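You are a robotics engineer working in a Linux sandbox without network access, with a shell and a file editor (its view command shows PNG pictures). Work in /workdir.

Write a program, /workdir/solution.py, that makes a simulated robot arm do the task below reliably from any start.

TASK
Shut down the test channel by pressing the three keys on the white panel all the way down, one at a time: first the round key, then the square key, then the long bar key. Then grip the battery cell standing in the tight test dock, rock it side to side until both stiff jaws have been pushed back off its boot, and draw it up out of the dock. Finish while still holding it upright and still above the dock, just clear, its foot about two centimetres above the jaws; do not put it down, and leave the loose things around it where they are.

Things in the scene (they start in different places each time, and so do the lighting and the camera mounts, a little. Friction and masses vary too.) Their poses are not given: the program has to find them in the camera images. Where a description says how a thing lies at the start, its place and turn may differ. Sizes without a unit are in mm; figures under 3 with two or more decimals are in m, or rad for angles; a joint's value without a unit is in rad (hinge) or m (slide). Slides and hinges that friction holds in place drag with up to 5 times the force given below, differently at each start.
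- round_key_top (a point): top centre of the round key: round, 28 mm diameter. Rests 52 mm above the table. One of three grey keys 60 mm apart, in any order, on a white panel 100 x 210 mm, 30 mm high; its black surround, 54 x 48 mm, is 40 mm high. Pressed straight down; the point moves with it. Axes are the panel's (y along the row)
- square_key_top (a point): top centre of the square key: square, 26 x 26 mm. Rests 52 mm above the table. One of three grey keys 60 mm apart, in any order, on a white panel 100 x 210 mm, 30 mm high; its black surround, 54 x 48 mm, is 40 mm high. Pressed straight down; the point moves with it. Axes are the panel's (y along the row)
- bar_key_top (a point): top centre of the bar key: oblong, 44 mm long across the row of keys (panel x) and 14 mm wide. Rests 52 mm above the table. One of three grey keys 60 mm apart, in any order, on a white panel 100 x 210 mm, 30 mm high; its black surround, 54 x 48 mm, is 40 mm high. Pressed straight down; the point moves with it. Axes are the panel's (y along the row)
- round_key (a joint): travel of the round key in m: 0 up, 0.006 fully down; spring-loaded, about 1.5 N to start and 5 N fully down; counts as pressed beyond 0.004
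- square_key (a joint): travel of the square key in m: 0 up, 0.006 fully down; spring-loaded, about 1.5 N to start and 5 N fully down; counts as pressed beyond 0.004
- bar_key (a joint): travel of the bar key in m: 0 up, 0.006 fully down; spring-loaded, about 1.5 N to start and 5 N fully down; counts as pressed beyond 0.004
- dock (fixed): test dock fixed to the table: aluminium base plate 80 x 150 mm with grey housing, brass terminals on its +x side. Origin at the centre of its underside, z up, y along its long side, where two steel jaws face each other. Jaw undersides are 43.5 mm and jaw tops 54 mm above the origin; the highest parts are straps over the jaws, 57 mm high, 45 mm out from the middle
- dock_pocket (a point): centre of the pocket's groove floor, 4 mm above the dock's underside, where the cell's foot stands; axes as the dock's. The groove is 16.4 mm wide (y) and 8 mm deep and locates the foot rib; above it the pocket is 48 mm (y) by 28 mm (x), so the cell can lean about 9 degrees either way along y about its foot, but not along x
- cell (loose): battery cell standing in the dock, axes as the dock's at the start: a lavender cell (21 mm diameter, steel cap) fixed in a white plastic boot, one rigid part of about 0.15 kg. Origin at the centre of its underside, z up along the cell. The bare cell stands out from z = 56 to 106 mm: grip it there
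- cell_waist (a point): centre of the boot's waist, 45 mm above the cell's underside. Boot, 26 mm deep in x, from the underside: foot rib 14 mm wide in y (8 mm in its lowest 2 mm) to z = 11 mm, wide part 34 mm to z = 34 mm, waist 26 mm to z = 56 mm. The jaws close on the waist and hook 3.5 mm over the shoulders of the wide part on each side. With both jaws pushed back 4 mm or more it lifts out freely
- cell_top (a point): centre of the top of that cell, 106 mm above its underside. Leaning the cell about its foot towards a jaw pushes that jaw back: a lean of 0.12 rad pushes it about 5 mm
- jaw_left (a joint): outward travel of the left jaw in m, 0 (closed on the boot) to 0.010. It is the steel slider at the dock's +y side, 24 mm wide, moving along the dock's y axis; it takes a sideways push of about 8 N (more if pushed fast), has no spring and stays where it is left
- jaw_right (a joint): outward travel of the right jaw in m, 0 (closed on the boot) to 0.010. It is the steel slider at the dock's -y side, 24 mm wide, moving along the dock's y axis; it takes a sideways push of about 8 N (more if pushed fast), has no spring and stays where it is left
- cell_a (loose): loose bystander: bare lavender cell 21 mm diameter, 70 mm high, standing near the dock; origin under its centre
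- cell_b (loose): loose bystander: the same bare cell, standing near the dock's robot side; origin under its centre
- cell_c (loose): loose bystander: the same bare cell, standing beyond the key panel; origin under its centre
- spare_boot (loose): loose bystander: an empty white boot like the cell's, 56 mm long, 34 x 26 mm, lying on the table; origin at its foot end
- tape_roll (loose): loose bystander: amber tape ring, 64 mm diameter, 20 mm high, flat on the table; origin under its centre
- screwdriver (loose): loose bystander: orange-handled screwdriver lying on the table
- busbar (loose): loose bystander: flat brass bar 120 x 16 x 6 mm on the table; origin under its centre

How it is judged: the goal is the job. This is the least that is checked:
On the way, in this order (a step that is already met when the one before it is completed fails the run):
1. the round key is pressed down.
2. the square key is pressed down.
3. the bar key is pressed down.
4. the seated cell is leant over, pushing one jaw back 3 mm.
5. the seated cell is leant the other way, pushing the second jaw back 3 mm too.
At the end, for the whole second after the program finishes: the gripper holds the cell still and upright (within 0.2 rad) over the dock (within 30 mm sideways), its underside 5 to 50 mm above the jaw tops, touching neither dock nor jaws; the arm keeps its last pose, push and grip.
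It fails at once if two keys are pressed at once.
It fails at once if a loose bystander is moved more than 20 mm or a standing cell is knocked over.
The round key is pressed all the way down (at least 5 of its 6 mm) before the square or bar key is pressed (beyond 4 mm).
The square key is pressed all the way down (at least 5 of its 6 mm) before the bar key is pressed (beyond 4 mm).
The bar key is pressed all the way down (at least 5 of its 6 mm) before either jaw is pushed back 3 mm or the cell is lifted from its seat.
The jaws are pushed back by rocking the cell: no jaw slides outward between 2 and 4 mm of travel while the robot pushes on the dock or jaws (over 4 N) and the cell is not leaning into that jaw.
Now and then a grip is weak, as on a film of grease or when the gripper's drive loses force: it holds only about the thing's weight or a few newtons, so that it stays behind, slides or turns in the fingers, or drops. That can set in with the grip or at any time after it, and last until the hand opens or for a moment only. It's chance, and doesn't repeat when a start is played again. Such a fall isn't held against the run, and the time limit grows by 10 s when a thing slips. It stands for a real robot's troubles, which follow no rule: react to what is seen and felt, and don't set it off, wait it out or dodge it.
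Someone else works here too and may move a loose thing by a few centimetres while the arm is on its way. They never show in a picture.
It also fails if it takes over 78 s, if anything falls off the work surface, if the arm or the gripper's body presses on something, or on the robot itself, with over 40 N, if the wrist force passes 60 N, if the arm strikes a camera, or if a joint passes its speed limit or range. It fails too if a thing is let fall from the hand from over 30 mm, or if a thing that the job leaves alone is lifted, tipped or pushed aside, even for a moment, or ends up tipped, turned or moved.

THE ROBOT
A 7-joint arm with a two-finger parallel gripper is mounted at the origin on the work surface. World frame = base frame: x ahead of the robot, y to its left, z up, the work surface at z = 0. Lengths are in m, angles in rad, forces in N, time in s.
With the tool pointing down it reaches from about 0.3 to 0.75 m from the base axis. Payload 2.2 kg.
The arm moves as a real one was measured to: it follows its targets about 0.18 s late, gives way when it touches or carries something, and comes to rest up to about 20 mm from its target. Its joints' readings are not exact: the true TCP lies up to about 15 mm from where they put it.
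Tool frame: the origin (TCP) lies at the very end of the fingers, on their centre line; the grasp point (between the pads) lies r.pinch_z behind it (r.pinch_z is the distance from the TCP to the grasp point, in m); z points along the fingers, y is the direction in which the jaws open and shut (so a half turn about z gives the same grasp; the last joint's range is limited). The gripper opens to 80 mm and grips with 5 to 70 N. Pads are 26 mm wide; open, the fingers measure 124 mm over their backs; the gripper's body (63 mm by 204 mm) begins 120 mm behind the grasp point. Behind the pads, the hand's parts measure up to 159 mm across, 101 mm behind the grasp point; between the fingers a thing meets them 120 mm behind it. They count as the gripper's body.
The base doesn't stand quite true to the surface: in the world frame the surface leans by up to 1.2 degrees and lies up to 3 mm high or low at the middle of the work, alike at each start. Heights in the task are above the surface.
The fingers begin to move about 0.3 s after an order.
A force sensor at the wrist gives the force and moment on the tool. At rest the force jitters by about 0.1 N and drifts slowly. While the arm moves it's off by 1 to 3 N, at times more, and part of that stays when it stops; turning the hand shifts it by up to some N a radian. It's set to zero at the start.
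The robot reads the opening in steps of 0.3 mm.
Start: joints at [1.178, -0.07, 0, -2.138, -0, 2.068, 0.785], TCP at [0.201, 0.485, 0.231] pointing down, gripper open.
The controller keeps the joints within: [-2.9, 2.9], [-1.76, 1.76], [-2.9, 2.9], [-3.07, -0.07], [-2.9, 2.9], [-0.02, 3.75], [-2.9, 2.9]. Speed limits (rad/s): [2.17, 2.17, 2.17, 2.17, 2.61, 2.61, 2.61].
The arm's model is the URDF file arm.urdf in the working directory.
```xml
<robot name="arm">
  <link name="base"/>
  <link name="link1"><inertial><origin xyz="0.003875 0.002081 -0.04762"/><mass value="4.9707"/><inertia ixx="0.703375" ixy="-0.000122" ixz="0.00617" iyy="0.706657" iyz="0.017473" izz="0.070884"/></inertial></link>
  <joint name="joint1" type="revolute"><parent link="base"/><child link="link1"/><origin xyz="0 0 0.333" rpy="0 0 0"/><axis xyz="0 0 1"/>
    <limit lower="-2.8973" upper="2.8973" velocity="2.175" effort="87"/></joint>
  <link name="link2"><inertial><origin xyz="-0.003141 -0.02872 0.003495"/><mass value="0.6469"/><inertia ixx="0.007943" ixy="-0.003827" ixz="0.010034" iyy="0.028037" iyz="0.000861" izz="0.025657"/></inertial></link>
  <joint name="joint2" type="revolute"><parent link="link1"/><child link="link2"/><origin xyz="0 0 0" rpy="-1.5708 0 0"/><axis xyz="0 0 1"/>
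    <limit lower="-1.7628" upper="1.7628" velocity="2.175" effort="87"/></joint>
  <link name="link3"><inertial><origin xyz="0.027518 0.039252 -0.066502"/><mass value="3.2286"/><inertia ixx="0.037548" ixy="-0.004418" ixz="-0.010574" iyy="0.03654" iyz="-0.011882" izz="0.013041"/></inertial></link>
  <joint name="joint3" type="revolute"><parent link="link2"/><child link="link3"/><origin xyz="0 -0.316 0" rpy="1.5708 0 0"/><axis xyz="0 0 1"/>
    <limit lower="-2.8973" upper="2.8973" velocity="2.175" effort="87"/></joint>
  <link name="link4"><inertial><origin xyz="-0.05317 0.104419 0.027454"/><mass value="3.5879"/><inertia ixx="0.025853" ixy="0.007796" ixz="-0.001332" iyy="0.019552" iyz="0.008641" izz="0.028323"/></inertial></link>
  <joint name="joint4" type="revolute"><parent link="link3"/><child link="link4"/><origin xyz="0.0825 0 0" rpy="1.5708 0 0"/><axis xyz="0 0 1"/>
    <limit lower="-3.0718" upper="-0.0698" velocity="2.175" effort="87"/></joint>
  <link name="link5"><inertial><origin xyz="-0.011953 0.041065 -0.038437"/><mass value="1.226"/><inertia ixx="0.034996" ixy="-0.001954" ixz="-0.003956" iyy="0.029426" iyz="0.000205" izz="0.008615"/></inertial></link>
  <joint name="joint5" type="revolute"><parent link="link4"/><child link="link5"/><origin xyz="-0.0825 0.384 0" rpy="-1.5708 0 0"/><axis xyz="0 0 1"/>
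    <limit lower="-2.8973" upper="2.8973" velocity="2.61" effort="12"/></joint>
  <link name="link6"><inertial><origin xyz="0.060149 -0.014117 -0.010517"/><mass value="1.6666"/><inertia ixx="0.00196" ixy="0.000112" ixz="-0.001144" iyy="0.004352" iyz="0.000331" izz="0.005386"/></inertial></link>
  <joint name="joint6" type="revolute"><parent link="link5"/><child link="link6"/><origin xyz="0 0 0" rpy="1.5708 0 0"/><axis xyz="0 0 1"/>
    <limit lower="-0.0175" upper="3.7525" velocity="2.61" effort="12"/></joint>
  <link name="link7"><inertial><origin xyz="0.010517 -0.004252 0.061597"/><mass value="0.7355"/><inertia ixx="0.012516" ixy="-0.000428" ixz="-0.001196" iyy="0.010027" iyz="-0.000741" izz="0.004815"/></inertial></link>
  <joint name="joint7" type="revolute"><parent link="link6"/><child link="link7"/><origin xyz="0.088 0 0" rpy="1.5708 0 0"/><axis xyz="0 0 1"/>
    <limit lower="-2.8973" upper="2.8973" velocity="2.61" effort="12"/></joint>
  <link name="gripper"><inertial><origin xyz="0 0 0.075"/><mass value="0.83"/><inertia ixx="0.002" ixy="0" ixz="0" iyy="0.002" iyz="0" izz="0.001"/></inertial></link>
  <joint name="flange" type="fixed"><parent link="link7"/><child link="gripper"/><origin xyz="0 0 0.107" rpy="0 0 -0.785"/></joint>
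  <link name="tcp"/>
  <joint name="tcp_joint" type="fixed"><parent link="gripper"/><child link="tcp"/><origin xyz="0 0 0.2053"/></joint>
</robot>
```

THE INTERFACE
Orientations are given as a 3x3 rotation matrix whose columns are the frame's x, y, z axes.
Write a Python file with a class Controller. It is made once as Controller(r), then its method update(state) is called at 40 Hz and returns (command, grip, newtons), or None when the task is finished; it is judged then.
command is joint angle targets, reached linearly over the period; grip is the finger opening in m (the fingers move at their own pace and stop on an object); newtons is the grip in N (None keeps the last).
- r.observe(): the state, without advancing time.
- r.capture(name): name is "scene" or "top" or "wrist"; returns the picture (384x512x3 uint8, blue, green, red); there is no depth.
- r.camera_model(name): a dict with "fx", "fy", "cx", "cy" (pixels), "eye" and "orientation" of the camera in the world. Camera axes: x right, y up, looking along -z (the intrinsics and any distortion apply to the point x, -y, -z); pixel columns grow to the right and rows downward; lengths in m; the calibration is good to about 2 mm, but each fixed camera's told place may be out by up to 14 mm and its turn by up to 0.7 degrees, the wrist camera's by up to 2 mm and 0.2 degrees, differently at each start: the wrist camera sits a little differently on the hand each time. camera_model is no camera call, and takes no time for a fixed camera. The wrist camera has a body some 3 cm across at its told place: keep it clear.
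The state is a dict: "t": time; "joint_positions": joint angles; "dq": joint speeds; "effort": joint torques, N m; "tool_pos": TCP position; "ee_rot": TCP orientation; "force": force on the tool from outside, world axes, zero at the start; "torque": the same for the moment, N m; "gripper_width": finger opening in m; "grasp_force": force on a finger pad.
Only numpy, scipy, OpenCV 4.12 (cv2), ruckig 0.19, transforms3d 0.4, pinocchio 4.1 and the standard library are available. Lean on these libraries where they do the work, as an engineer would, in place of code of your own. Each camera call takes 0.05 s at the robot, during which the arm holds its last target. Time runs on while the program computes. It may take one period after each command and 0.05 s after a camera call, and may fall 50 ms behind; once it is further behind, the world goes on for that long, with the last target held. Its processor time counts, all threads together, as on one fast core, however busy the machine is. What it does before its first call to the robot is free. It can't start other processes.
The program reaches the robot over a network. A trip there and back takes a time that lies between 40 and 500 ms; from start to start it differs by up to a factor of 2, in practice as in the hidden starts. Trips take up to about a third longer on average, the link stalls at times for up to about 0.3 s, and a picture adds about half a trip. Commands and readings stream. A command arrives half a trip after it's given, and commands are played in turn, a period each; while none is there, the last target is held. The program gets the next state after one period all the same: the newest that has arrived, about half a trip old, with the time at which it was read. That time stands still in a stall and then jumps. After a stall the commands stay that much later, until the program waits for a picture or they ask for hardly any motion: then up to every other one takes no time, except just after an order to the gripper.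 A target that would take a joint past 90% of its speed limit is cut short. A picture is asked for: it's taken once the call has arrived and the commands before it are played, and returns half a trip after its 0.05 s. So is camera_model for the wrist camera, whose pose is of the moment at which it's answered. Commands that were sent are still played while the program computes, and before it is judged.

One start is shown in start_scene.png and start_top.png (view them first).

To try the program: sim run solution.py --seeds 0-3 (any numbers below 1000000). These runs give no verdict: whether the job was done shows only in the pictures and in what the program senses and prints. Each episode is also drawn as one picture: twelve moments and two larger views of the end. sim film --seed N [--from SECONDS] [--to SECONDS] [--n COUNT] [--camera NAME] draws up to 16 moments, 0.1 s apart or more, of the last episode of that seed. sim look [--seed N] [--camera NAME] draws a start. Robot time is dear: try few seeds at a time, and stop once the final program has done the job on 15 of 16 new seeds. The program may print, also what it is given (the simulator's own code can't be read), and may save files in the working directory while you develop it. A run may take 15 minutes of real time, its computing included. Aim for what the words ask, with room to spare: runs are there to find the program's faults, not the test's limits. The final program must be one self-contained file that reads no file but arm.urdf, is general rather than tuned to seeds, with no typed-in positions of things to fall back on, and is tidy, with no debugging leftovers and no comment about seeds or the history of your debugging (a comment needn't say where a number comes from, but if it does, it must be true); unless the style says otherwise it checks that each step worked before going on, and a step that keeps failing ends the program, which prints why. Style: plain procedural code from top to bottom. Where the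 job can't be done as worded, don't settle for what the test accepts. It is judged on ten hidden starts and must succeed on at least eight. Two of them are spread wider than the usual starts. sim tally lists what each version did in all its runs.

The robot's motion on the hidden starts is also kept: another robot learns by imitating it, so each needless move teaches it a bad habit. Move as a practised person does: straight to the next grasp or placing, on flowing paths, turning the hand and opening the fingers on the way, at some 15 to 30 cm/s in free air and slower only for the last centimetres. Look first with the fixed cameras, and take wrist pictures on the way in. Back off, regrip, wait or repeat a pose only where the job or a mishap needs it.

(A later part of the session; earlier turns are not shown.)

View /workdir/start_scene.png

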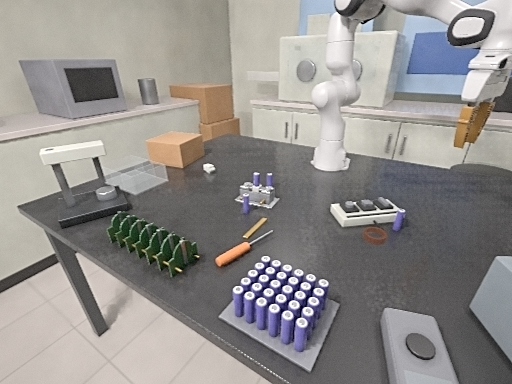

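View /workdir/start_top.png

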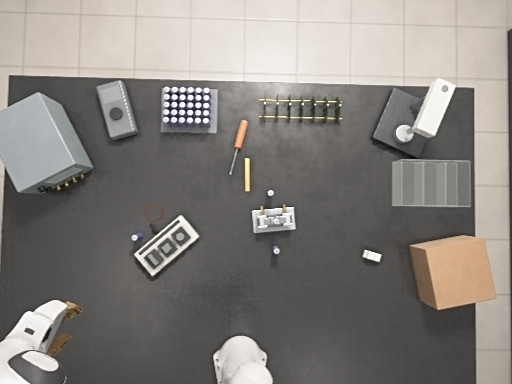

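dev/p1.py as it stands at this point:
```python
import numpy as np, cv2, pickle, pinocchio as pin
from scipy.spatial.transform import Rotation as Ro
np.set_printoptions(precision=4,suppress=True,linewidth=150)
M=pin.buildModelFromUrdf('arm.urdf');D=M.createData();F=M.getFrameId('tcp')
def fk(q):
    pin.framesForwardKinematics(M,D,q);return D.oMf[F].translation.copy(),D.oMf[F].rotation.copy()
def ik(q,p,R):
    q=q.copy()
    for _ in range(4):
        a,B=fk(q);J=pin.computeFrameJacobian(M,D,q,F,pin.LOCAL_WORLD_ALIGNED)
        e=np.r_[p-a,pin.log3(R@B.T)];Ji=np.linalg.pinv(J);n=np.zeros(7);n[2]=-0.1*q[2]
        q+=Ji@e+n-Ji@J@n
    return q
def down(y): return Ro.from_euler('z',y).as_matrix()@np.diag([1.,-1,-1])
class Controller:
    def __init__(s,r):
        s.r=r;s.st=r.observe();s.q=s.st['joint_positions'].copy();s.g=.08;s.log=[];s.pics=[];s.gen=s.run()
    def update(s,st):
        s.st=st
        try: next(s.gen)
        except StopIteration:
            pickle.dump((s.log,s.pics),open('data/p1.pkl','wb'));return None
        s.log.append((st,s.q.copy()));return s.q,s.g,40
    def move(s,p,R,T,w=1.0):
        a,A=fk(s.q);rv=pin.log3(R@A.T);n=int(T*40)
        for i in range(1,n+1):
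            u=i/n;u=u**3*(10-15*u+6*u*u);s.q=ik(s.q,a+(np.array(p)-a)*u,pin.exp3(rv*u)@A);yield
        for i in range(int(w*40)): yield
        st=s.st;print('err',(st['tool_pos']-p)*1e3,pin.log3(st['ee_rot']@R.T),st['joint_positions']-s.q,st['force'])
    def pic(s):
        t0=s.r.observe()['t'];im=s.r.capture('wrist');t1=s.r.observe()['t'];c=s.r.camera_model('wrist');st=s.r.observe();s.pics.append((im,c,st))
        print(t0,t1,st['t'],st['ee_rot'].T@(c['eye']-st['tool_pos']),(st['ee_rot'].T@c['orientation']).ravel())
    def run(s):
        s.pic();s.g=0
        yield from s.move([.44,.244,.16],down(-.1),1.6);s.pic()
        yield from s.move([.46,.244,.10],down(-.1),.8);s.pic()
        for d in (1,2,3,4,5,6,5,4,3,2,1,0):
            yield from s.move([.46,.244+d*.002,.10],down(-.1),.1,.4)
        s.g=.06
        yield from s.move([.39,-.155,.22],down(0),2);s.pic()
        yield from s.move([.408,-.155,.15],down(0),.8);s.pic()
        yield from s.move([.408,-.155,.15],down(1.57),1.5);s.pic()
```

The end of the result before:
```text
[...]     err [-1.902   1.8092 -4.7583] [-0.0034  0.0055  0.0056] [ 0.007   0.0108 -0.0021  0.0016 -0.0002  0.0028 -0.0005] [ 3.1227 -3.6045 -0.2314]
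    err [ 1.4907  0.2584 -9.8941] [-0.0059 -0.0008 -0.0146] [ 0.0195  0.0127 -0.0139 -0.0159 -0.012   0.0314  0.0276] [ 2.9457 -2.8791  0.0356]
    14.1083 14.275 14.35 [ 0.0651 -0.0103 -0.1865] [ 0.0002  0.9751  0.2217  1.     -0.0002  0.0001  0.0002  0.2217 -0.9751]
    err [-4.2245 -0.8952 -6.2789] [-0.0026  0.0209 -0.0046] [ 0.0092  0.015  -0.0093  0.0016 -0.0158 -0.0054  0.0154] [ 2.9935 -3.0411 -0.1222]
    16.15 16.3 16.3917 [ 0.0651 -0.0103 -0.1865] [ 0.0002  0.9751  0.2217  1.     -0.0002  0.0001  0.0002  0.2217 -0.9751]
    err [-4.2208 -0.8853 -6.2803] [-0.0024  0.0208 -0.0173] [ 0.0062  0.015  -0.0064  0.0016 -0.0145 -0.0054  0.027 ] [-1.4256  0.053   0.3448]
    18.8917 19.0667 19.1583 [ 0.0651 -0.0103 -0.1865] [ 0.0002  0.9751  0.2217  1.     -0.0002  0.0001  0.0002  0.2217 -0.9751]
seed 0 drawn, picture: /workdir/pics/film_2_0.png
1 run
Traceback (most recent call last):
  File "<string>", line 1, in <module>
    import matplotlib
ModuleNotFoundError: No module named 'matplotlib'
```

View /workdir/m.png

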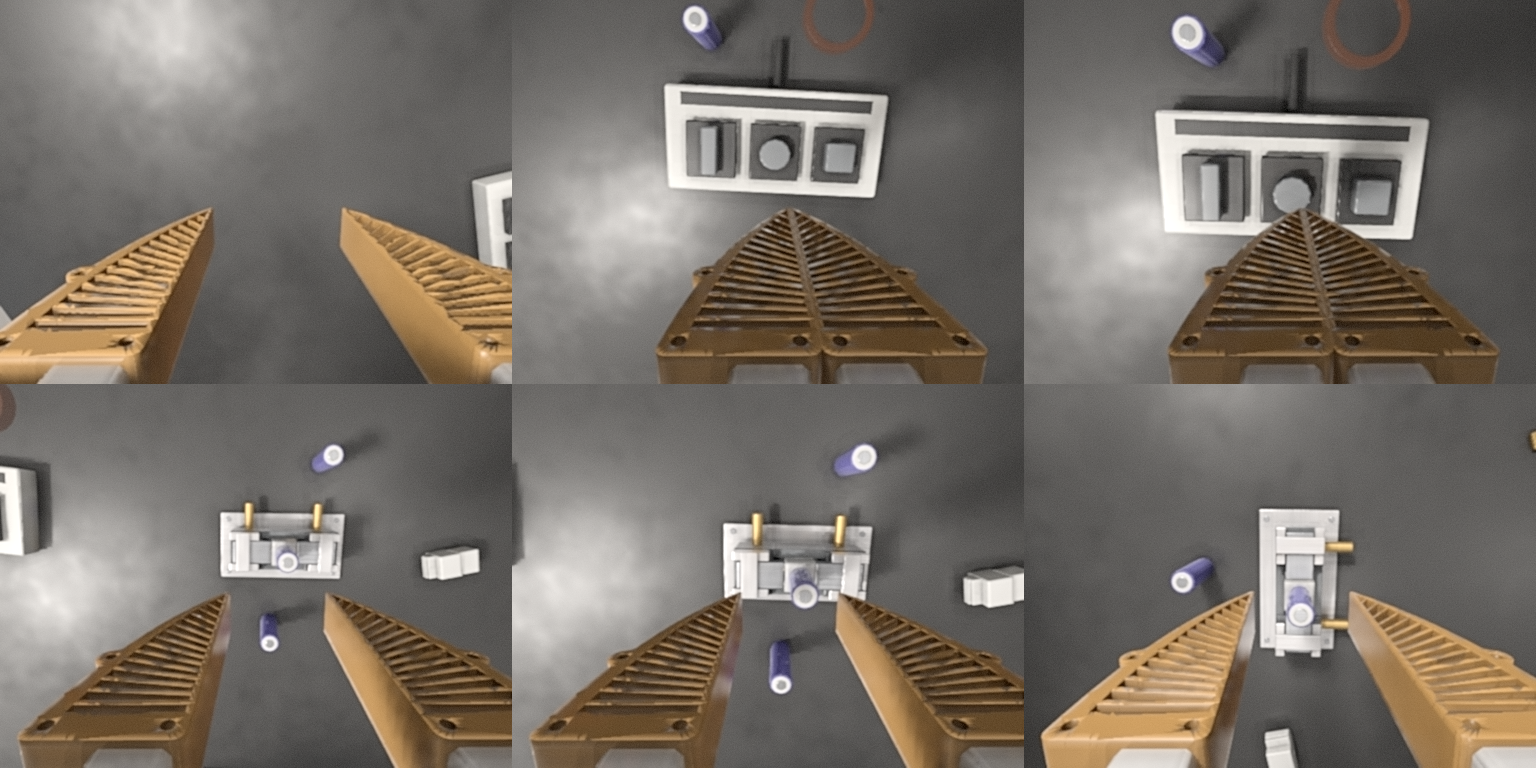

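```bash
cd /workdir; cat > dev/plot.py <<'E'
import cv2,numpy as np
COL=[(0,0,220),(0,150,0),(220,0,0),(0,170,200),(200,0,200),(180,180,0),(0,0,0)]
def plot(t,panels,fn='m2.png',W=1500,H=230):
    out=[]
    for name,Y in panels:
        Y=np.array(Y,float).reshape(len(t),-1);im=np.full((H,W,3),255,np.uint8);lo,hi=np.nanmin(Y),np.nanmax(Y)+1e-9
        X=60+(t-t[0])/(t[-1]-t[0])*(W-70);f=lambda y:H-15-(y-lo)/(hi-lo)*(H-30)
        st=10**np.floor(np.log10((hi-lo)/2));st*= 2 if (hi-lo)/st>10 else 1
        for y in np.arange(np.ceil(lo/st)*st,hi,st):
            cv2.line(im,(60,int(f(y))),(W,int(f(y))),(220,220,220));cv2.putText(im,f'{y:.4g}',(2,int(f(y))+4),0,.4,(0,0,0))
        for s in np.arange(np.ceil(t[0]),t[-1]):
            x=int(60+(s-t[0])/(t[-1]-t[0])*(W-70));cv2.line(im,(x,0),(x,H),(220,220,220));cv2.putText(im,f'{s:.0f}',(x,H-2),0,.4,(0,0,0))
        for k in range(Y.shape[1]): cv2.polylines(im,[np.int32(np.c_[X,f(Y[:,k])]*16)],False,COL[k%7],1,cv2.LINE_AA,4)
        cv2.putText(im,name,(70,14),0,.5,(0,0,0));out.append(im)
    cv2.imwrite(fn,np.vstack(out))
E
python3 -c "
import pickle,cv2,numpy as np,sys
sys.path.insert(0,'dev');from plot import plot
l,p=pickle.load(open('data/p1.pkl','rb'))
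z=lambda i,x,y,w,h,k:cv2.resize(p[i][0][y:y+h,x:x+w],None,fx=k,fy=k,interpolation=cv2.INTER_CUBIC)
cv2.imwrite('m.png',np.vstack([np.hstack([z(4,195,110,180,180,4),z(5,190,110,180,180,4)]),np.hstack([z(1,145,50,240,160,4),z(3,222,90,120,160,4)])]))
t=np.array([s['t'] for s,q in l]);Q=np.array([q for s,q in l]);A=np.array([s['joint_positions'] for s,q in l])
g=lambda k:np.array([s[k] for s,q in l])
plot(t,[('q err',np.clip(A-Q,-.06,.06)),('dq',g('dq')),('F',g('force')),('T',g('torque')),('w',g('gripper_width')),('dt',np.r_[0,np.diff(t)])])
"
```

View /workdir/m.png

View /workdir/m2.png

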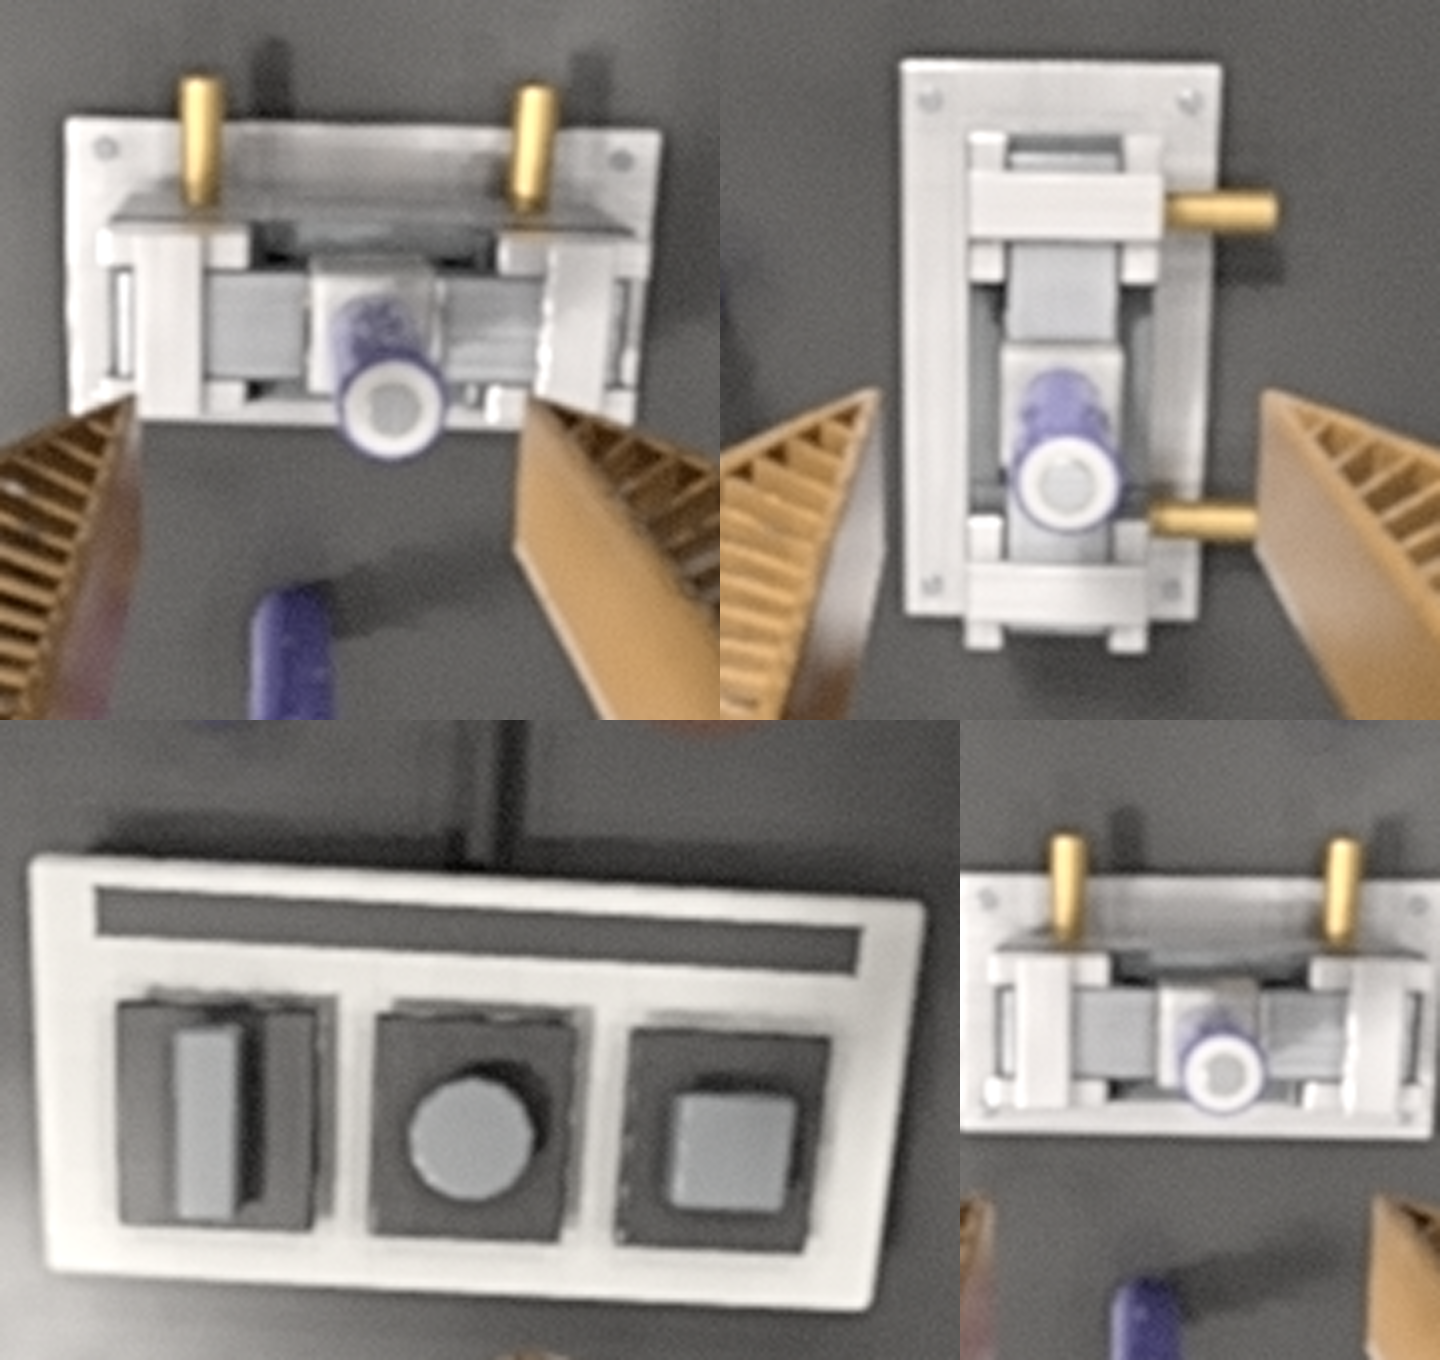

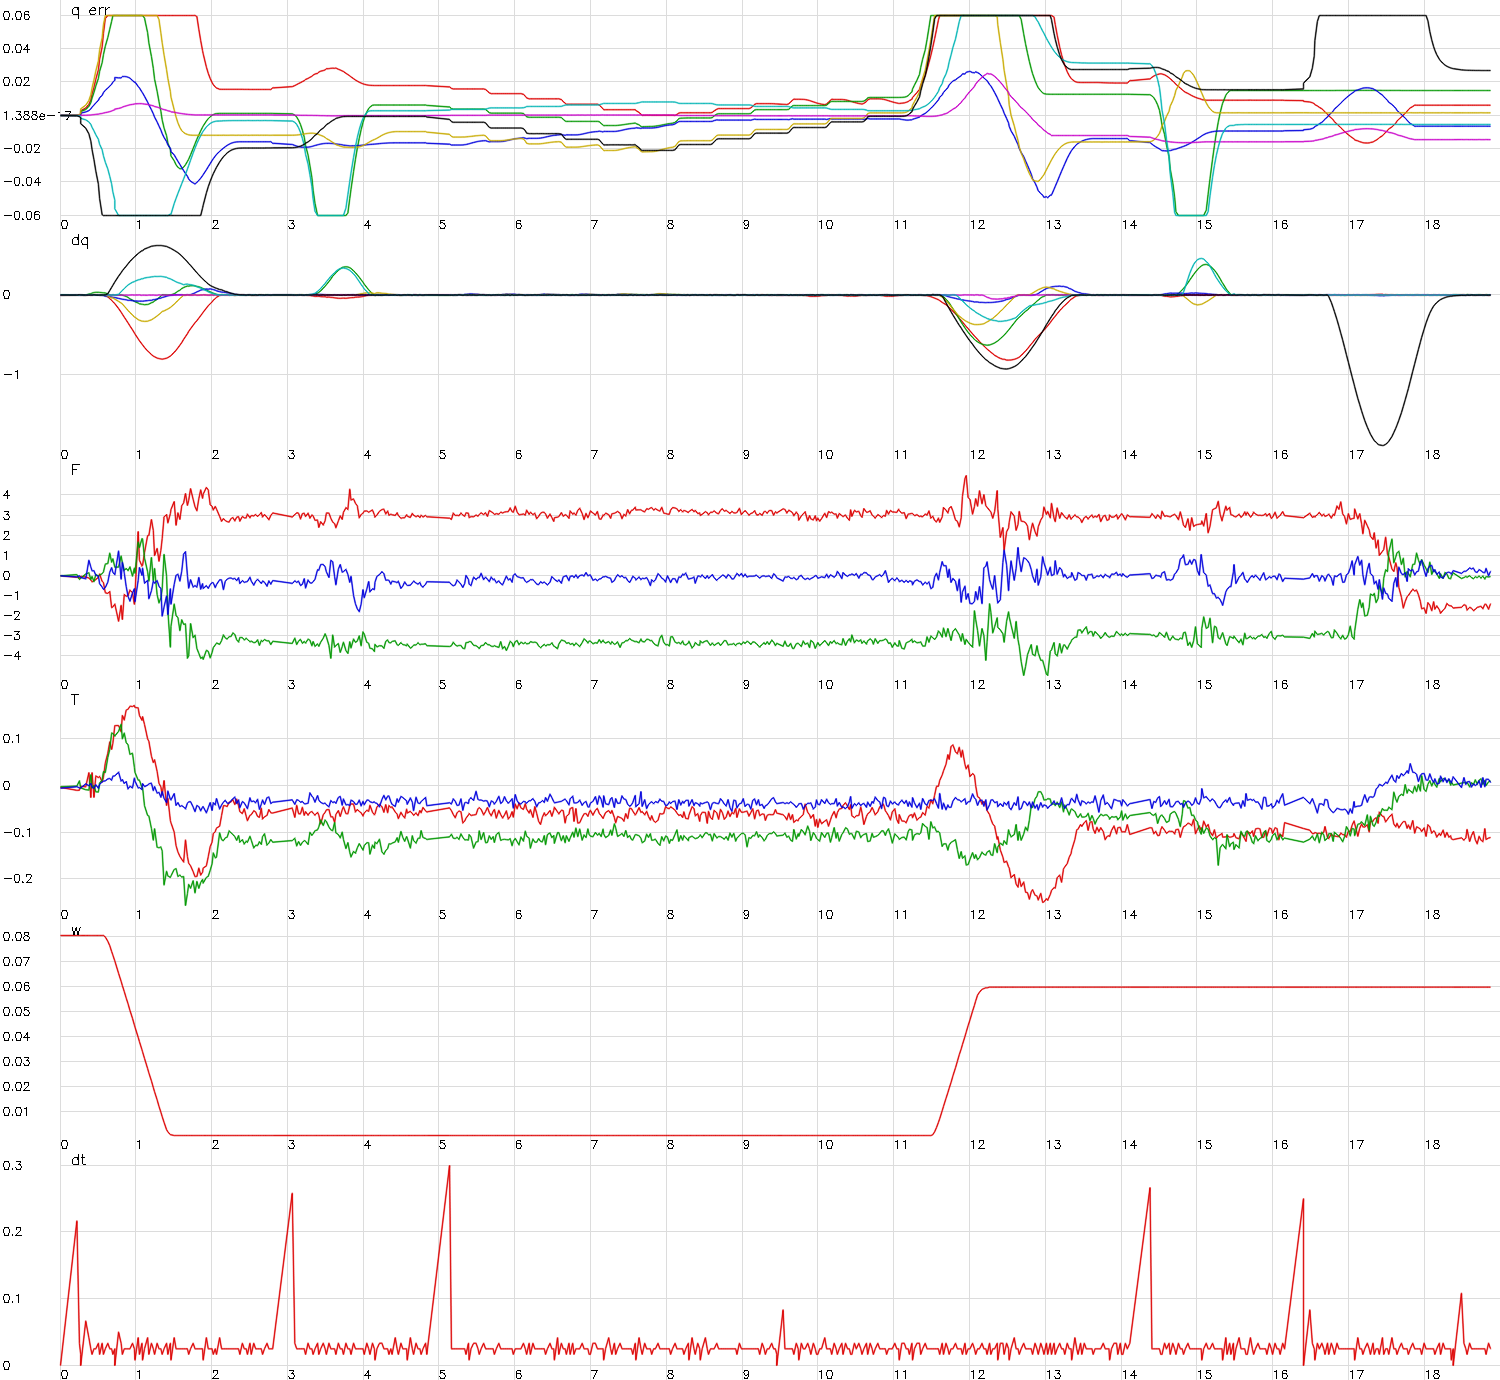

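```bash
cd /workdir; cat > dev/a1.py <<'E'
import pickle,numpy as np,sys,pinocchio as pin
sys.path.insert(0,'dev');from plot import plot
np.set_printoptions(precision=3,suppress=True,linewidth=150)
M=pin.buildModelFromUrdf('arm.urdf');D=M.createData();F=M.getFrameId('tcp')
l,p=pickle.load(open('data/p1.pkl','rb'))
g=lambda k:np.array([s[k] for s,q in l])
t=g('t');Q=np.array([q for s,q in l]);A=g('joint_positions');V=g('dq');E=g('effort')
G=np.array([pin.computeGeneralizedGravity(M,D,a).copy() for a in A])
Kq=np.array([40,30,50,25,35,25,10.]);Kx=np.array([400,400,400,15,15,15.]);Dq=np.array([4,6,5,5,3,2,1.]);Dx=np.array([37,37,37,2,2,2.])
T=[];k=4
for i,a in enumerate(A):
    J=pin.computeFrameJacobian(M,D,a,M.getFrameId('gripper'),pin.LOCAL_WORLD_ALIGNED)
    T.append((J.T*Kx@J+np.diag(Kq))@(Q[max(i-k,0)]-a)-(J.T*Dx@J+np.diag(Dq))@V[i])
T=np.array(T)
plot(t,[(f'j{j+1} eff-g, model, sign',np.c_[(E-G)[:,j],np.clip(T[:,j],-4,4),np.tanh(V[:,j]/.02)]) for j in range(7)],H=200)
E
python3 dev/a1.py
```

View /workdir/m2.png

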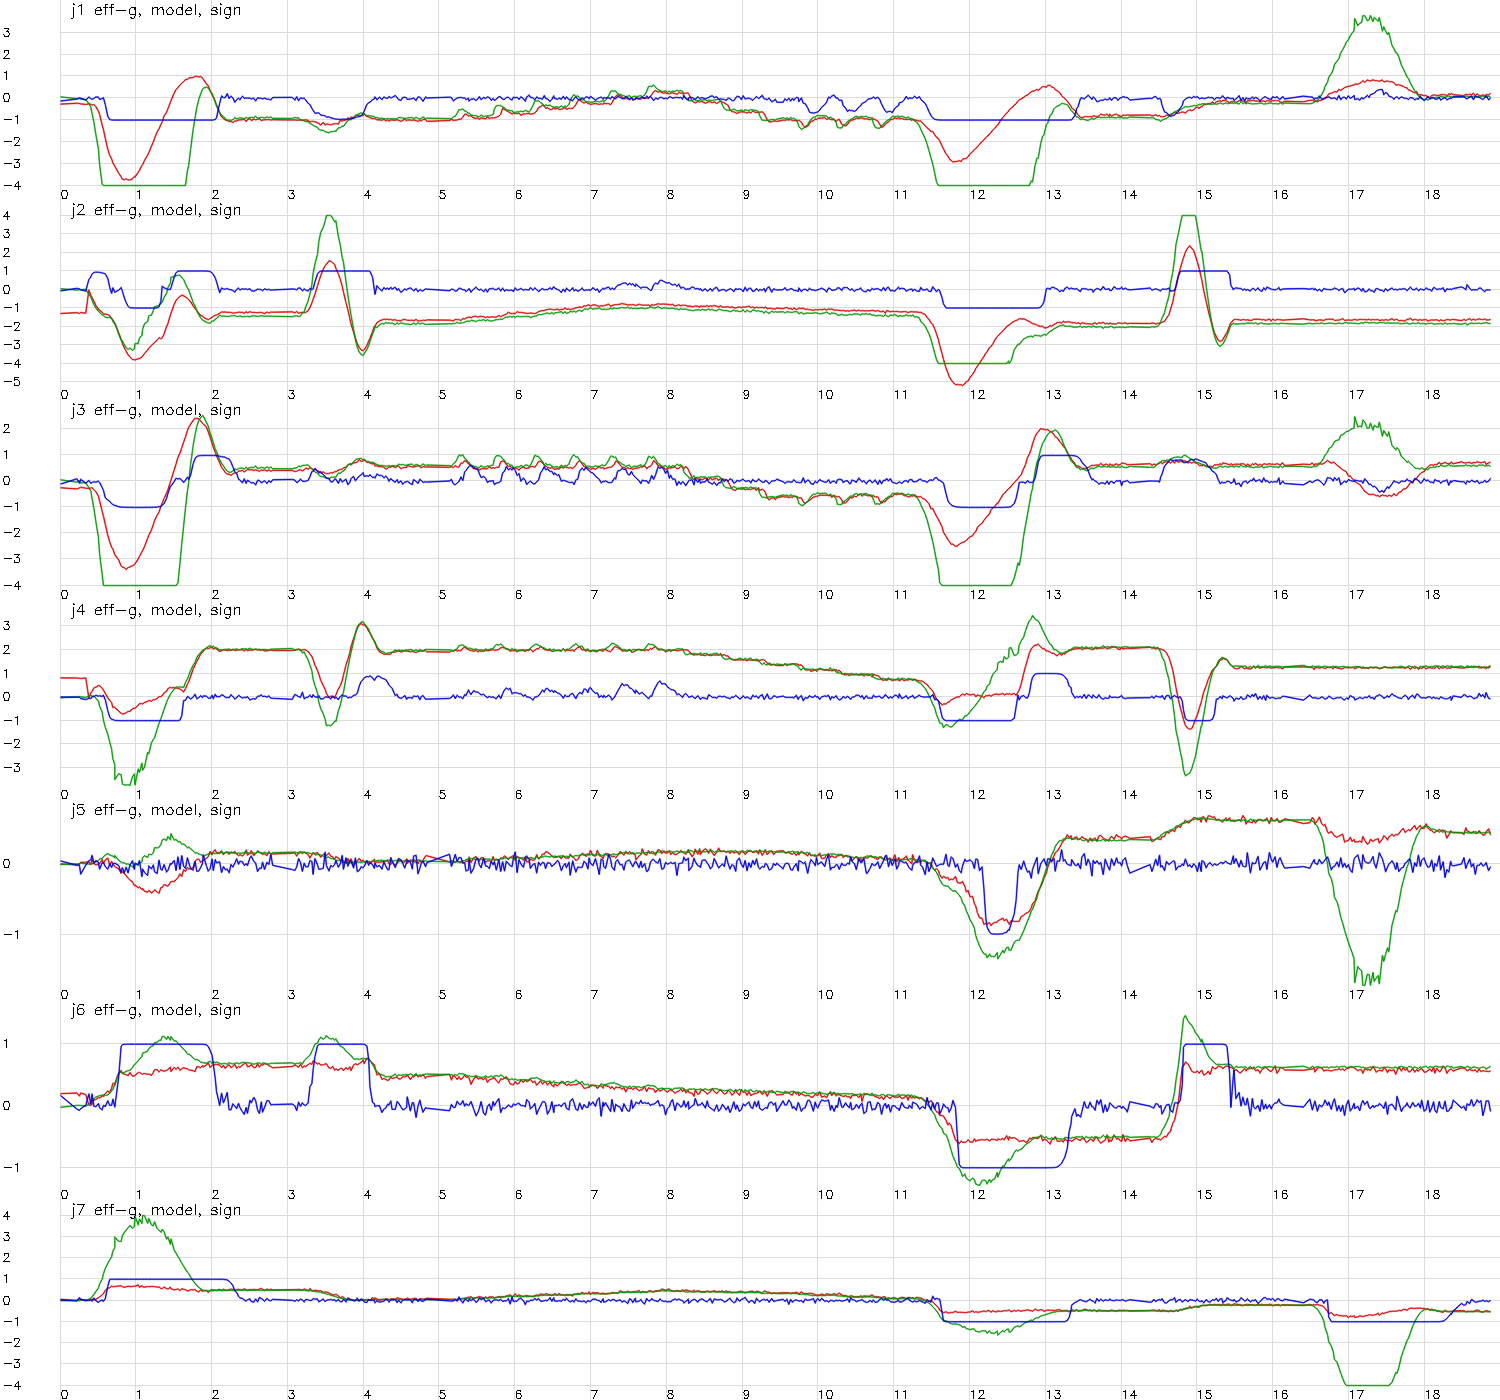

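```bash
cd /workdir; cat > dev/a2.py <<'E'
import pickle,numpy as np,sys,pinocchio as pin
sys.path.insert(0,'dev');from plot import plot
from scipy.signal import savgol_filter
np.set_printoptions(precision=3,suppress=True,linewidth=150)
M=pin.buildModelFromUrdf('arm.urdf');D=M.createData();F=M.getFrameId('tcp')
l,p=pickle.load(open('data/p1.pkl','rb'));l=l[30:]
g=lambda k:np.array([s[k] for s,q in l])
t=g('t');Q=np.array([q for s,q in l]);A=g('joint_positions');V=g('dq');E=g('effort')
G=np.array([pin.computeGeneralizedGravity(M,D,a).copy() for a in A])
for fr in ('gripper','tcp'):
 Js=[pin.computeFrameJacobian(M,D,a,M.getFrameId(fr),pin.LOCAL_WORLD_ALIGNED).copy() for a in A]
 for dl in (.1,.125,.15,.175,.2):
  Qd=np.array([np.interp(t-dl,t,Q[:,j]) for j in range(7)]).T
  X=[]
  for J,e,v in zip(Js,Qd-A,V):
    X.append(np.c_[np.diag(e),J[:3].T@J[:3]@e,J[3:].T@J[3:]@e,-np.diag(v),-J[:3].T@J[:3]@v,-J[3:].T@J[3:]@v,np.eye(7)])
  X=np.vstack(X);y=(E-G).ravel();c=np.linalg.lstsq(X,y)[0];print(fr,dl,np.std(X@c-y).round(3),c[:9],c[9:18])
acc=savgol_filter(V,9,2,deriv=1,delta=.025,axis=0)
R=np.array([pin.rnea(M,D,a,v,w).copy() for a,v,w in zip(A,V,acc)])
for j in range(7):
    m=abs(V[:,j])>.01;X=np.c_[np.sign(V[m,j]),np.ones(m.sum()),V[m,j],acc[m,j]];y=(E-R)[m,j];c=np.linalg.lstsq(X,y)[0];print(j+1,c,np.std(X@c-y),m.sum())
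plot(t,[(f'j{j+1} eff-rnea, sign',np.c_[(E-R)[:,j],np.tanh(V[:,j]/.02)]) for j in range(7)],H=200)
E
python3 dev/a2.py
```

```text
gripper 0.1 0.298 [ 20.264  28.712  46.47   18.703  33.835  19.297   7.659 131.983   2.003] [ 4.382  5.065  4.105  2.035 -3.612  2.526  1.337 20.789  0.38 ]
gripper 0.125 0.307 [ 17.174  34.454  48.597  20.742  33.833  22.013  10.541 140.334   0.57 ] [ 3.386  6.016  3.293  2.791 -4.959  2.73   1.752 19.688  0.053]
gripper 0.15 0.324 [ 13.152  40.8    50.738  21.881  33.582  24.511  13.32  143.277  -1.422] [ 2.369  6.806  2.09   3.142 -6.934  2.757  2.01  17.489 -0.318]
gripper 0.175 0.348 [  9.536  46.631  52.567  21.717  33.191  26.32   15.279 140.207  -3.344] [ 1.571  7.159  0.537  2.945 -9.035  2.548  2.01  14.416 -0.597]
gripper 0.2 0.375 [  7.034  50.55   53.683  20.362  32.83   27.045  16.178 131.301  -4.643] [  1.032   6.83   -1.383   2.246 -10.825   2.08    1.759  10.744  -0.702]
tcp 0.1 0.292 [ 23.243  35.381  49.887  14.273  25.294  16.113   7.695 119.13    1.914] [ 4.992  6.02   3.748  1.487 -2.145  2.28   1.355 18.843  0.348]
tcp 0.125 0.298 [ 19.696  41.626  52.053  16.458  25.493  19.141  10.471 128.405   0.599] [ 3.867  6.932  3.1    2.448 -3.871  2.639  1.751 18.138  0.046]
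tcp 0.15 0.313 [ 15.031  48.332  54.163  17.996  25.543  22.174  13.058 133.019  -1.172] [ 2.716  7.66   2.082  3.056 -6.379  2.836  1.979 16.378 -0.289]
tcp 0.175 0.335 [ 10.745  54.372  55.852  18.424  25.501  24.637  14.768 131.694  -2.825] [ 1.807  7.937  0.674  3.121 -9.025  2.772  1.948 13.658 -0.532]
tcp 0.2 0.362 [  7.634  58.284  56.675  17.668  25.599  26.007  15.419 124.361  -3.893] [  1.187   7.506  -1.167   2.617 -11.152   2.4     1.678  10.249  -0.619]
1 [ 0.488 -0.488  0.426  0.278] 0.12481638939522512 180
2 [ 1.13  -1.787  0.423  0.294] 0.19854714406985752 154
3 [ 0.851 -0.257  0.865  0.05 ] 0.12297244104036133 150
4 [0.997 1.094 0.126 0.202] 0.09238791144911625 129
5 [ 0.415 -0.415 -0.5    0.085] 0.021340954883861996 17
6 [ 0.592  0.051 -0.125  0.062] 0.03497047220043641 160
7 [0.515 0.026 0.061 0.044] 0.0392231292147815 192
```

```bash
cd /workdir; cat > dev/a3.py <<'E'
exec(open('dev/a2.py').read().split("for fr in")[0])
still=np.array([i>12 and abs(Q[i]-Q[i-12]).max()<1e-6 and abs(V[i]).max()<.015 for i in range(len(t))])
for fr in ('link7','gripper','tcp'):
  Js=np.array([pin.computeFrameJacobian(M,D,a,M.getFrameId(fr),pin.LOCAL_WORLD_ALIGNED).copy() for a in A])
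  X=np.vstack([np.c_[np.diag(e),J[:3].T@J[:3]@e,J[3:].T@J[3:]@e,np.eye(7)] for J,e in zip(Js[still],(Q-A)[still])]);y=(E-G)[still].ravel()
  c=np.linalg.lstsq(X,y)[0];print(fr,np.std(X@c-y),c)
Js=np.array([pin.computeFrameJacobian(M,D,a,M.getFrameId('gripper'),pin.LOCAL_WORLD_ALIGNED).copy() for a in A])
Kq=np.array([40,30,50,25,35,25,10.]);Kx=np.array([400,400,400,15,15,15.])
for dl in (.05,.075,.1,.125,.15,.175,.2,.25):
  Qd=np.array([np.interp(t-dl,t,Q[:,j]) for j in range(7)]).T
  X=np.vstack([np.c_[-np.diag(v),-J[:3].T@J[:3]@v,-J[3:].T@J[3:]@v,np.eye(7)] for J,v in zip(Js,V)])
  y=(E-G-np.array([(J.T*Kx@J+np.diag(Kq))@e for J,e in zip(Js,Qd-A)])).ravel()
  c=np.linalg.lstsq(X,y)[0];print(dl,np.std(X@c-y),c[:9])
E
python3 dev/a3.py
```

```text
link7 0.0837056291887343 [ 46.431  16.045  41.456  35.338  39.003  20.656   4.394 348.608  23.367   0.129   0.012   0.159   0.096  -0.075  -0.047  -0.004]
gripper 0.054187720274370986 [ 42.241  29.913  43.139  28.385  38.126  22.289   7.287 367.339  19.187   0.015   0.147   0.065  -0.016  -0.035  -0.076   0.012]
tcp 0.10747618948318441 [ 45.043  47.476  45.469  40.803  28.672  17.794  13.714 213.137   9.9    -0.061  -0.124  -0.07    0.168   0.041  -0.108   0.048]
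0.05 0.9500957424213268 [10.681  8.281 35.475  5.528  6.128  4.935  2.355 83.583  4.093]
0.075 0.8174084276106602 [ 9.587  7.715 29.909  5.912  5.58   4.518  2.078 76.645  3.851]
0.1 0.7406938205530021 [ 8.466  7.054 24.917  6.248  4.71   4.077  1.783 69.71   3.632]
0.125 0.7177037221020114 [ 7.359  6.366 20.434  6.461  4.025  3.605  1.486 62.472  3.376]
0.15 0.7507100200808605 [ 6.226  5.592 16.584  6.616  2.991  3.112  1.165 55.296  3.141]
0.175 0.8280183638846029 [ 5.105  4.758 13.399  6.699  1.833  2.602  0.84  48.18   2.916]
0.2 0.9329078058837894 [ 3.977  3.888 10.656  6.689  0.574  2.065  0.506 40.839  2.673]
0.25 1.1798819029247871 [ 1.735  1.959  7.188  6.477 -2.257  0.93  -0.19  26.09   2.21 ]
```

```bash
cd /workdir; cat > dev/a4.py <<'E'
import pickle,numpy as np,cv2
from scipy.optimize import least_squares
from scipy.spatial.transform import Rotation as Ro
l,p=pickle.load(open('data/p1.pkl','rb'))
def proj(c,P):
    v=(P-c['eye'])@c['orientation'];return np.stack([c['cx']+c['fx']*v[...,0]/-v[...,2],c['cy']-c['fy']*v[...,1]/-v[...,2]],-1)
W=lambda x,P:Ro.from_rotvec(x[3:]).apply(P)+x[:3]
def pnp(c,P,px,x0):
    r=least_squares(lambda x:np.r_[(proj(c,W(x,P))-px).ravel(),x[3:5]*20],x0);print(r.x.round(4),r.fun.round(1));return r.x
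def rect(i,x,z,hx,hy,k=4):
    X,Y=np.meshgrid(np.arange(hx,-hx,-1/k),np.arange(hy,-hy,-1/k),indexing='ij')
    P=np.stack([X,Y,0*X+z],-1)/1e3;m=proj(p[i][1],W(x,P.reshape(-1,3))).reshape(*X.shape,2).astype('f4')
    im=cv2.remap(p[i][0],m,None,cv2.INTER_CUBIC)
    for a in range(-100,101,10):
        for b in range(-120,121,10): cv2.circle(im,(int((hy-b)*k),int((hx-a)*k)),1 if a and b else 2,(0,0,255),-1)
    return im
z=lambda a,x,y:(np.array(a)+.5)/4-.5+[x,y]
C=lambda a,b,h:np.array([[a,b,h],[a,-b,h],[-a,-b,h],[-a,b,h]])/1e3
xp=pnp(p[1][1],C(50,105,30),z([[28,134],[926,181],[868,592],[47,551]],145,50),[.47,.24,0,0,0,0])
x5=pnp(p[5][1],np.r_[C(40,75,4),[[0,0,.11]]],z([[502,63],[478,620],[185,614],[181,58],[346,481]],190,110),[.4,-.15,0,0,0,0])
x4=pnp(p[4][1],np.r_[C(40,75,4),[[0,0,.11]]],z([[65,116],[662,130],[634,428],[72,418],[394,406]],195,110),[.4,-.15,0,0,0,0])
cv2.imwrite('m.png',np.vstack([np.hstack([rect(1,xp,30,60,110),rect(1,xp,40,60,110)]),np.hstack([rect(4,x4,57,70,110),rect(5,x5,57,70,110)]),np.hstack([rect(4,x4,110,20,110),rect(5,x5,110,20,110)]),np.hstack([rect(4,x4,25,70,110),rect(5,x5,25,70,110)])]))
E
python3 dev/a4.py;  for s in $(seq 40 119); do p=$(sim look --seed $s --camera top | awk '{print $2}'); mv $p data/top/$s.png; done
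```

View /workdir/m.png

```text
[ 0.4755  0.2428  0.0054 -0.0122 -0.0228 -0.1298] [ 0.3  0.3  0.1  0.2  0.2 -0.4 -0.6 -0.2 -0.2 -0.5]
[ 0.4068 -0.1716  0.0108 -0.03   -0.0105 -0.0257] [-0.2 -0.4 -0.3  0.1  0.1  0.   0.3  0.1  0.   0.1 -0.6 -0.2]
[ 0.4054 -0.1728  0.0107 -0.0212 -0.0047 -0.0209] [ 0.2  0.2  0.  -0.6 -0.3  0.4 -0.  -0.1  0.1  0.  -0.4 -0.1]
```

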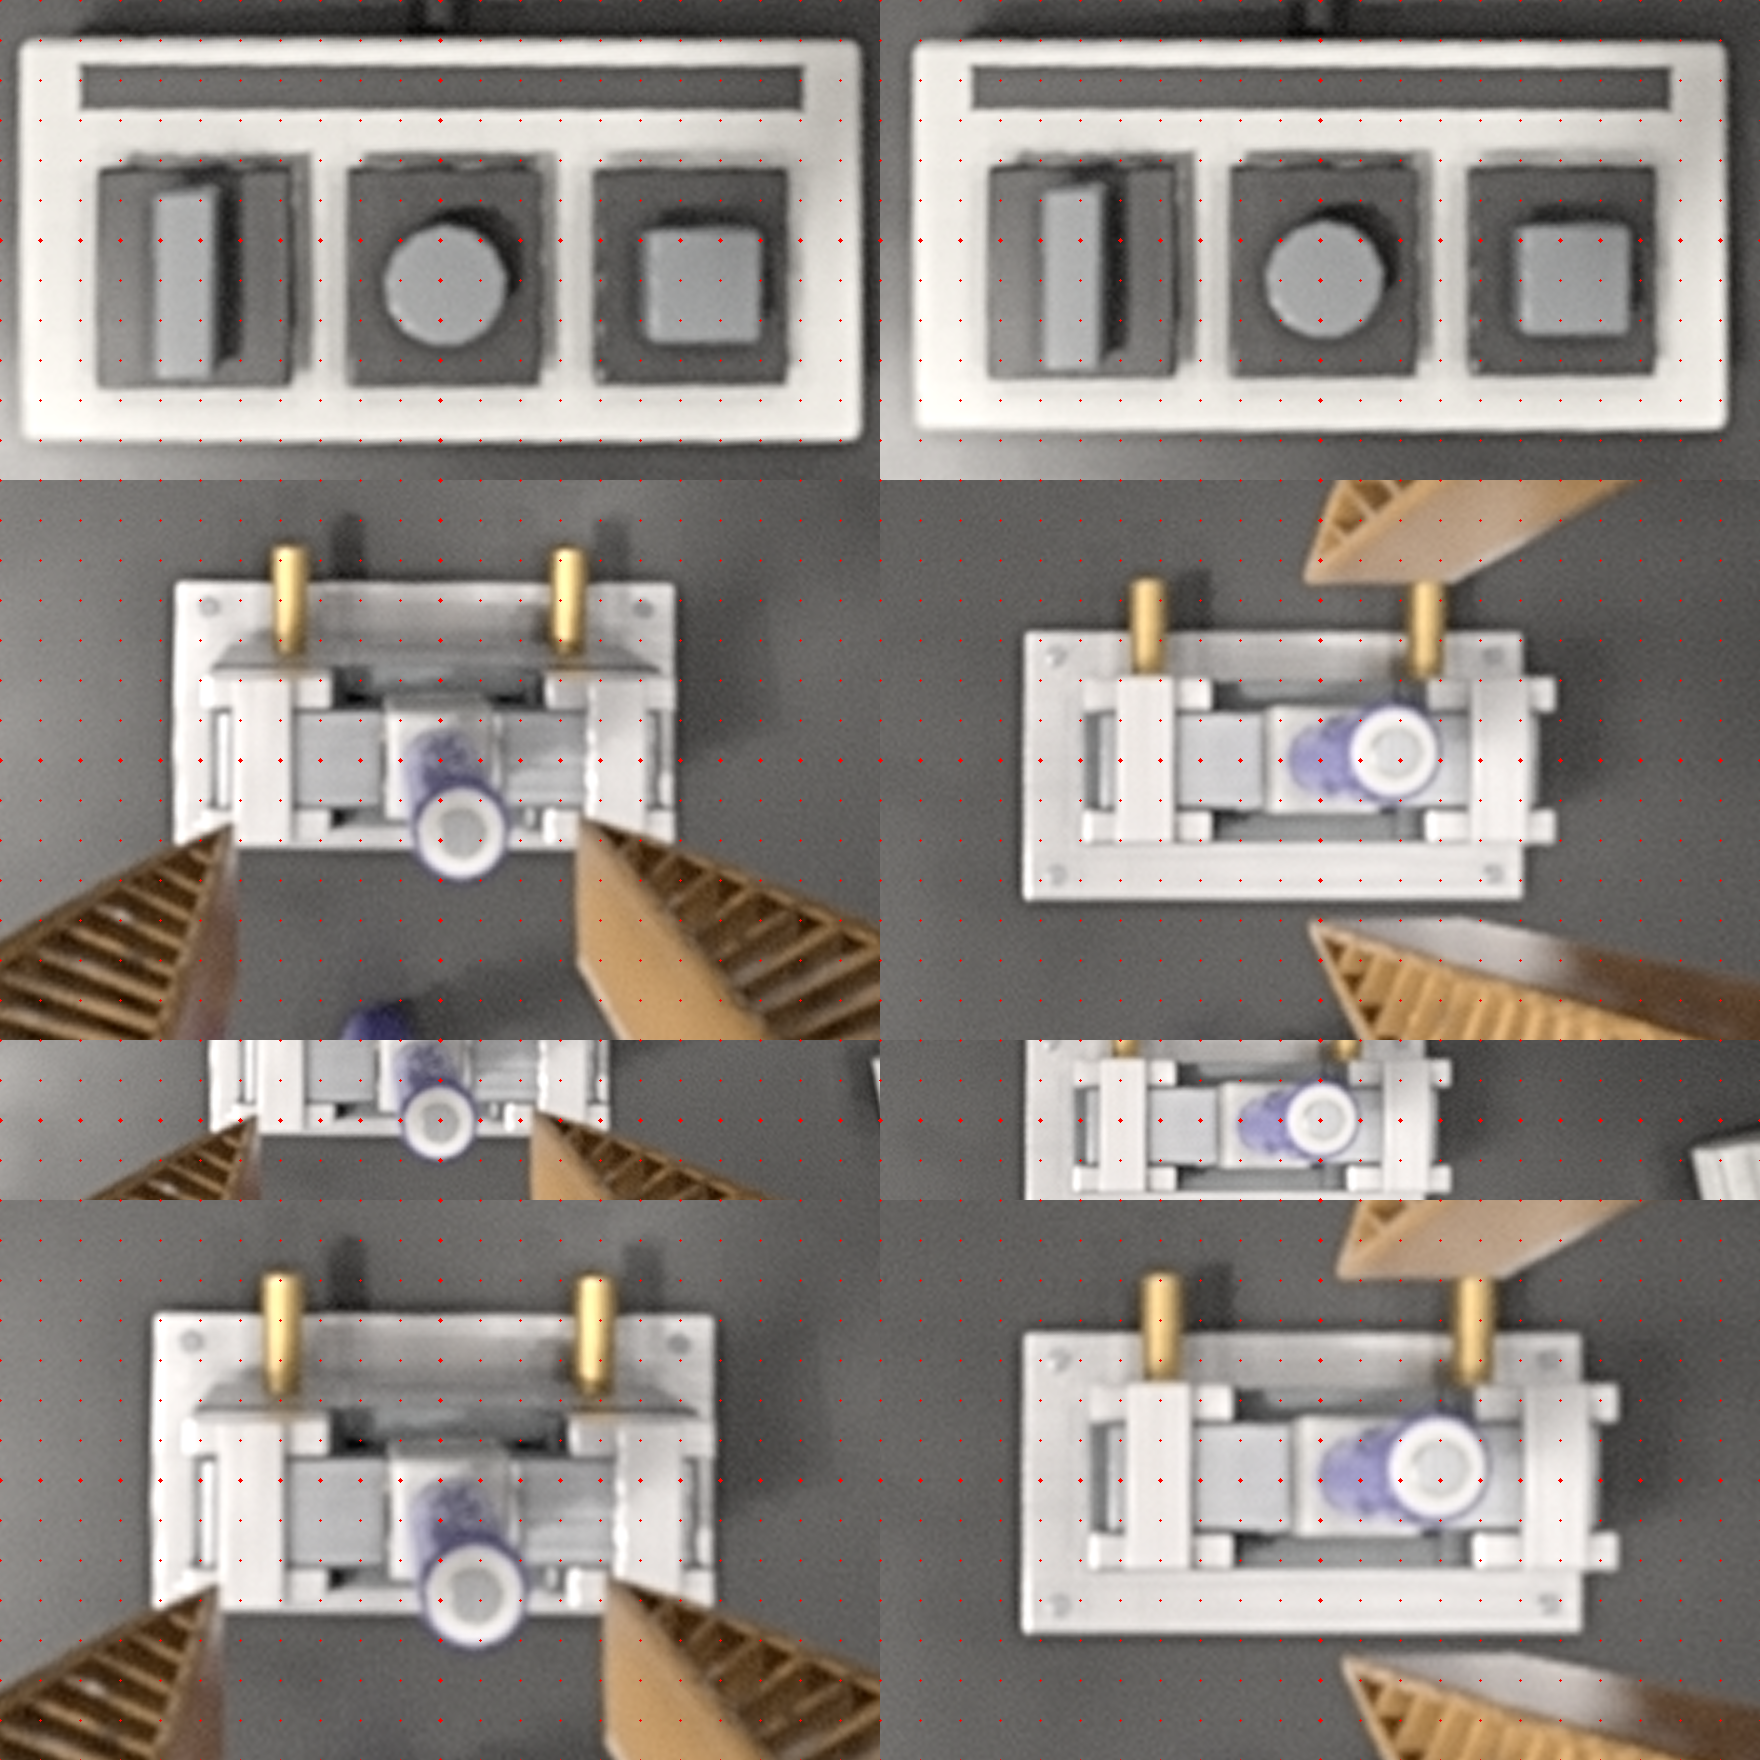

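```bash
cd /workdir; cat > dev/a5.py <<'E'
exec(open('dev/a4.py').read().split("xp=pnp")[0])
def tri(obs):
    r=least_squares(lambda X:np.concatenate([proj(p[i][1],X)-u for i,u in obs]),[.4,-.17,.05]);return (r.x*1e3).round(1),r.fun.round(1)
a=z([[502,63],[478,620],[185,614],[181,58],[346,481],[441,172],[441,238],[556,209],[535,519]],190,110)
b=z([[65,116],[662,130],[634,428],[72,418],[394,406],[132,229],[203,230],[200,76],[537,86]],195,110)
for u,v in zip(a,b):print(tri([(5,u),(4,v)]))
E
python3 dev/a5.py
```

```text
(array([447.9, -98.5,  17.1]), array([-0.4,  0.6, -0.6, -0.4]))
(array([ 444.2, -246.4,   20.9]), array([-0.5,  0.7, -0.6, -0.5]))
(array([ 364. , -247.3,   13.9]), array([-0.3,  0.5, -0.5, -0.4]))
(array([368. , -96.2,  13.9]), array([-0.6,  0.8, -0.9, -0.7]))
(array([ 405.1, -169.8,  119.1]), array([-0.8,  1.2, -1.2, -0.9]))
(array([ 427.8, -119.5,   66.9]), array([-0.3,  0.4, -0.4, -0.3]))
(array([ 427.7, -134.2,   66.3]), array([-0.7,  0.9, -0.9, -0.7]))
(array([ 458.6, -132.8,   34.7]), array([-0.6,  0.9, -0.8, -0.6]))
(array([ 455.9, -211.7,   35. ]), array([-0.5,  0.8, -0.7, -0.5]))
```

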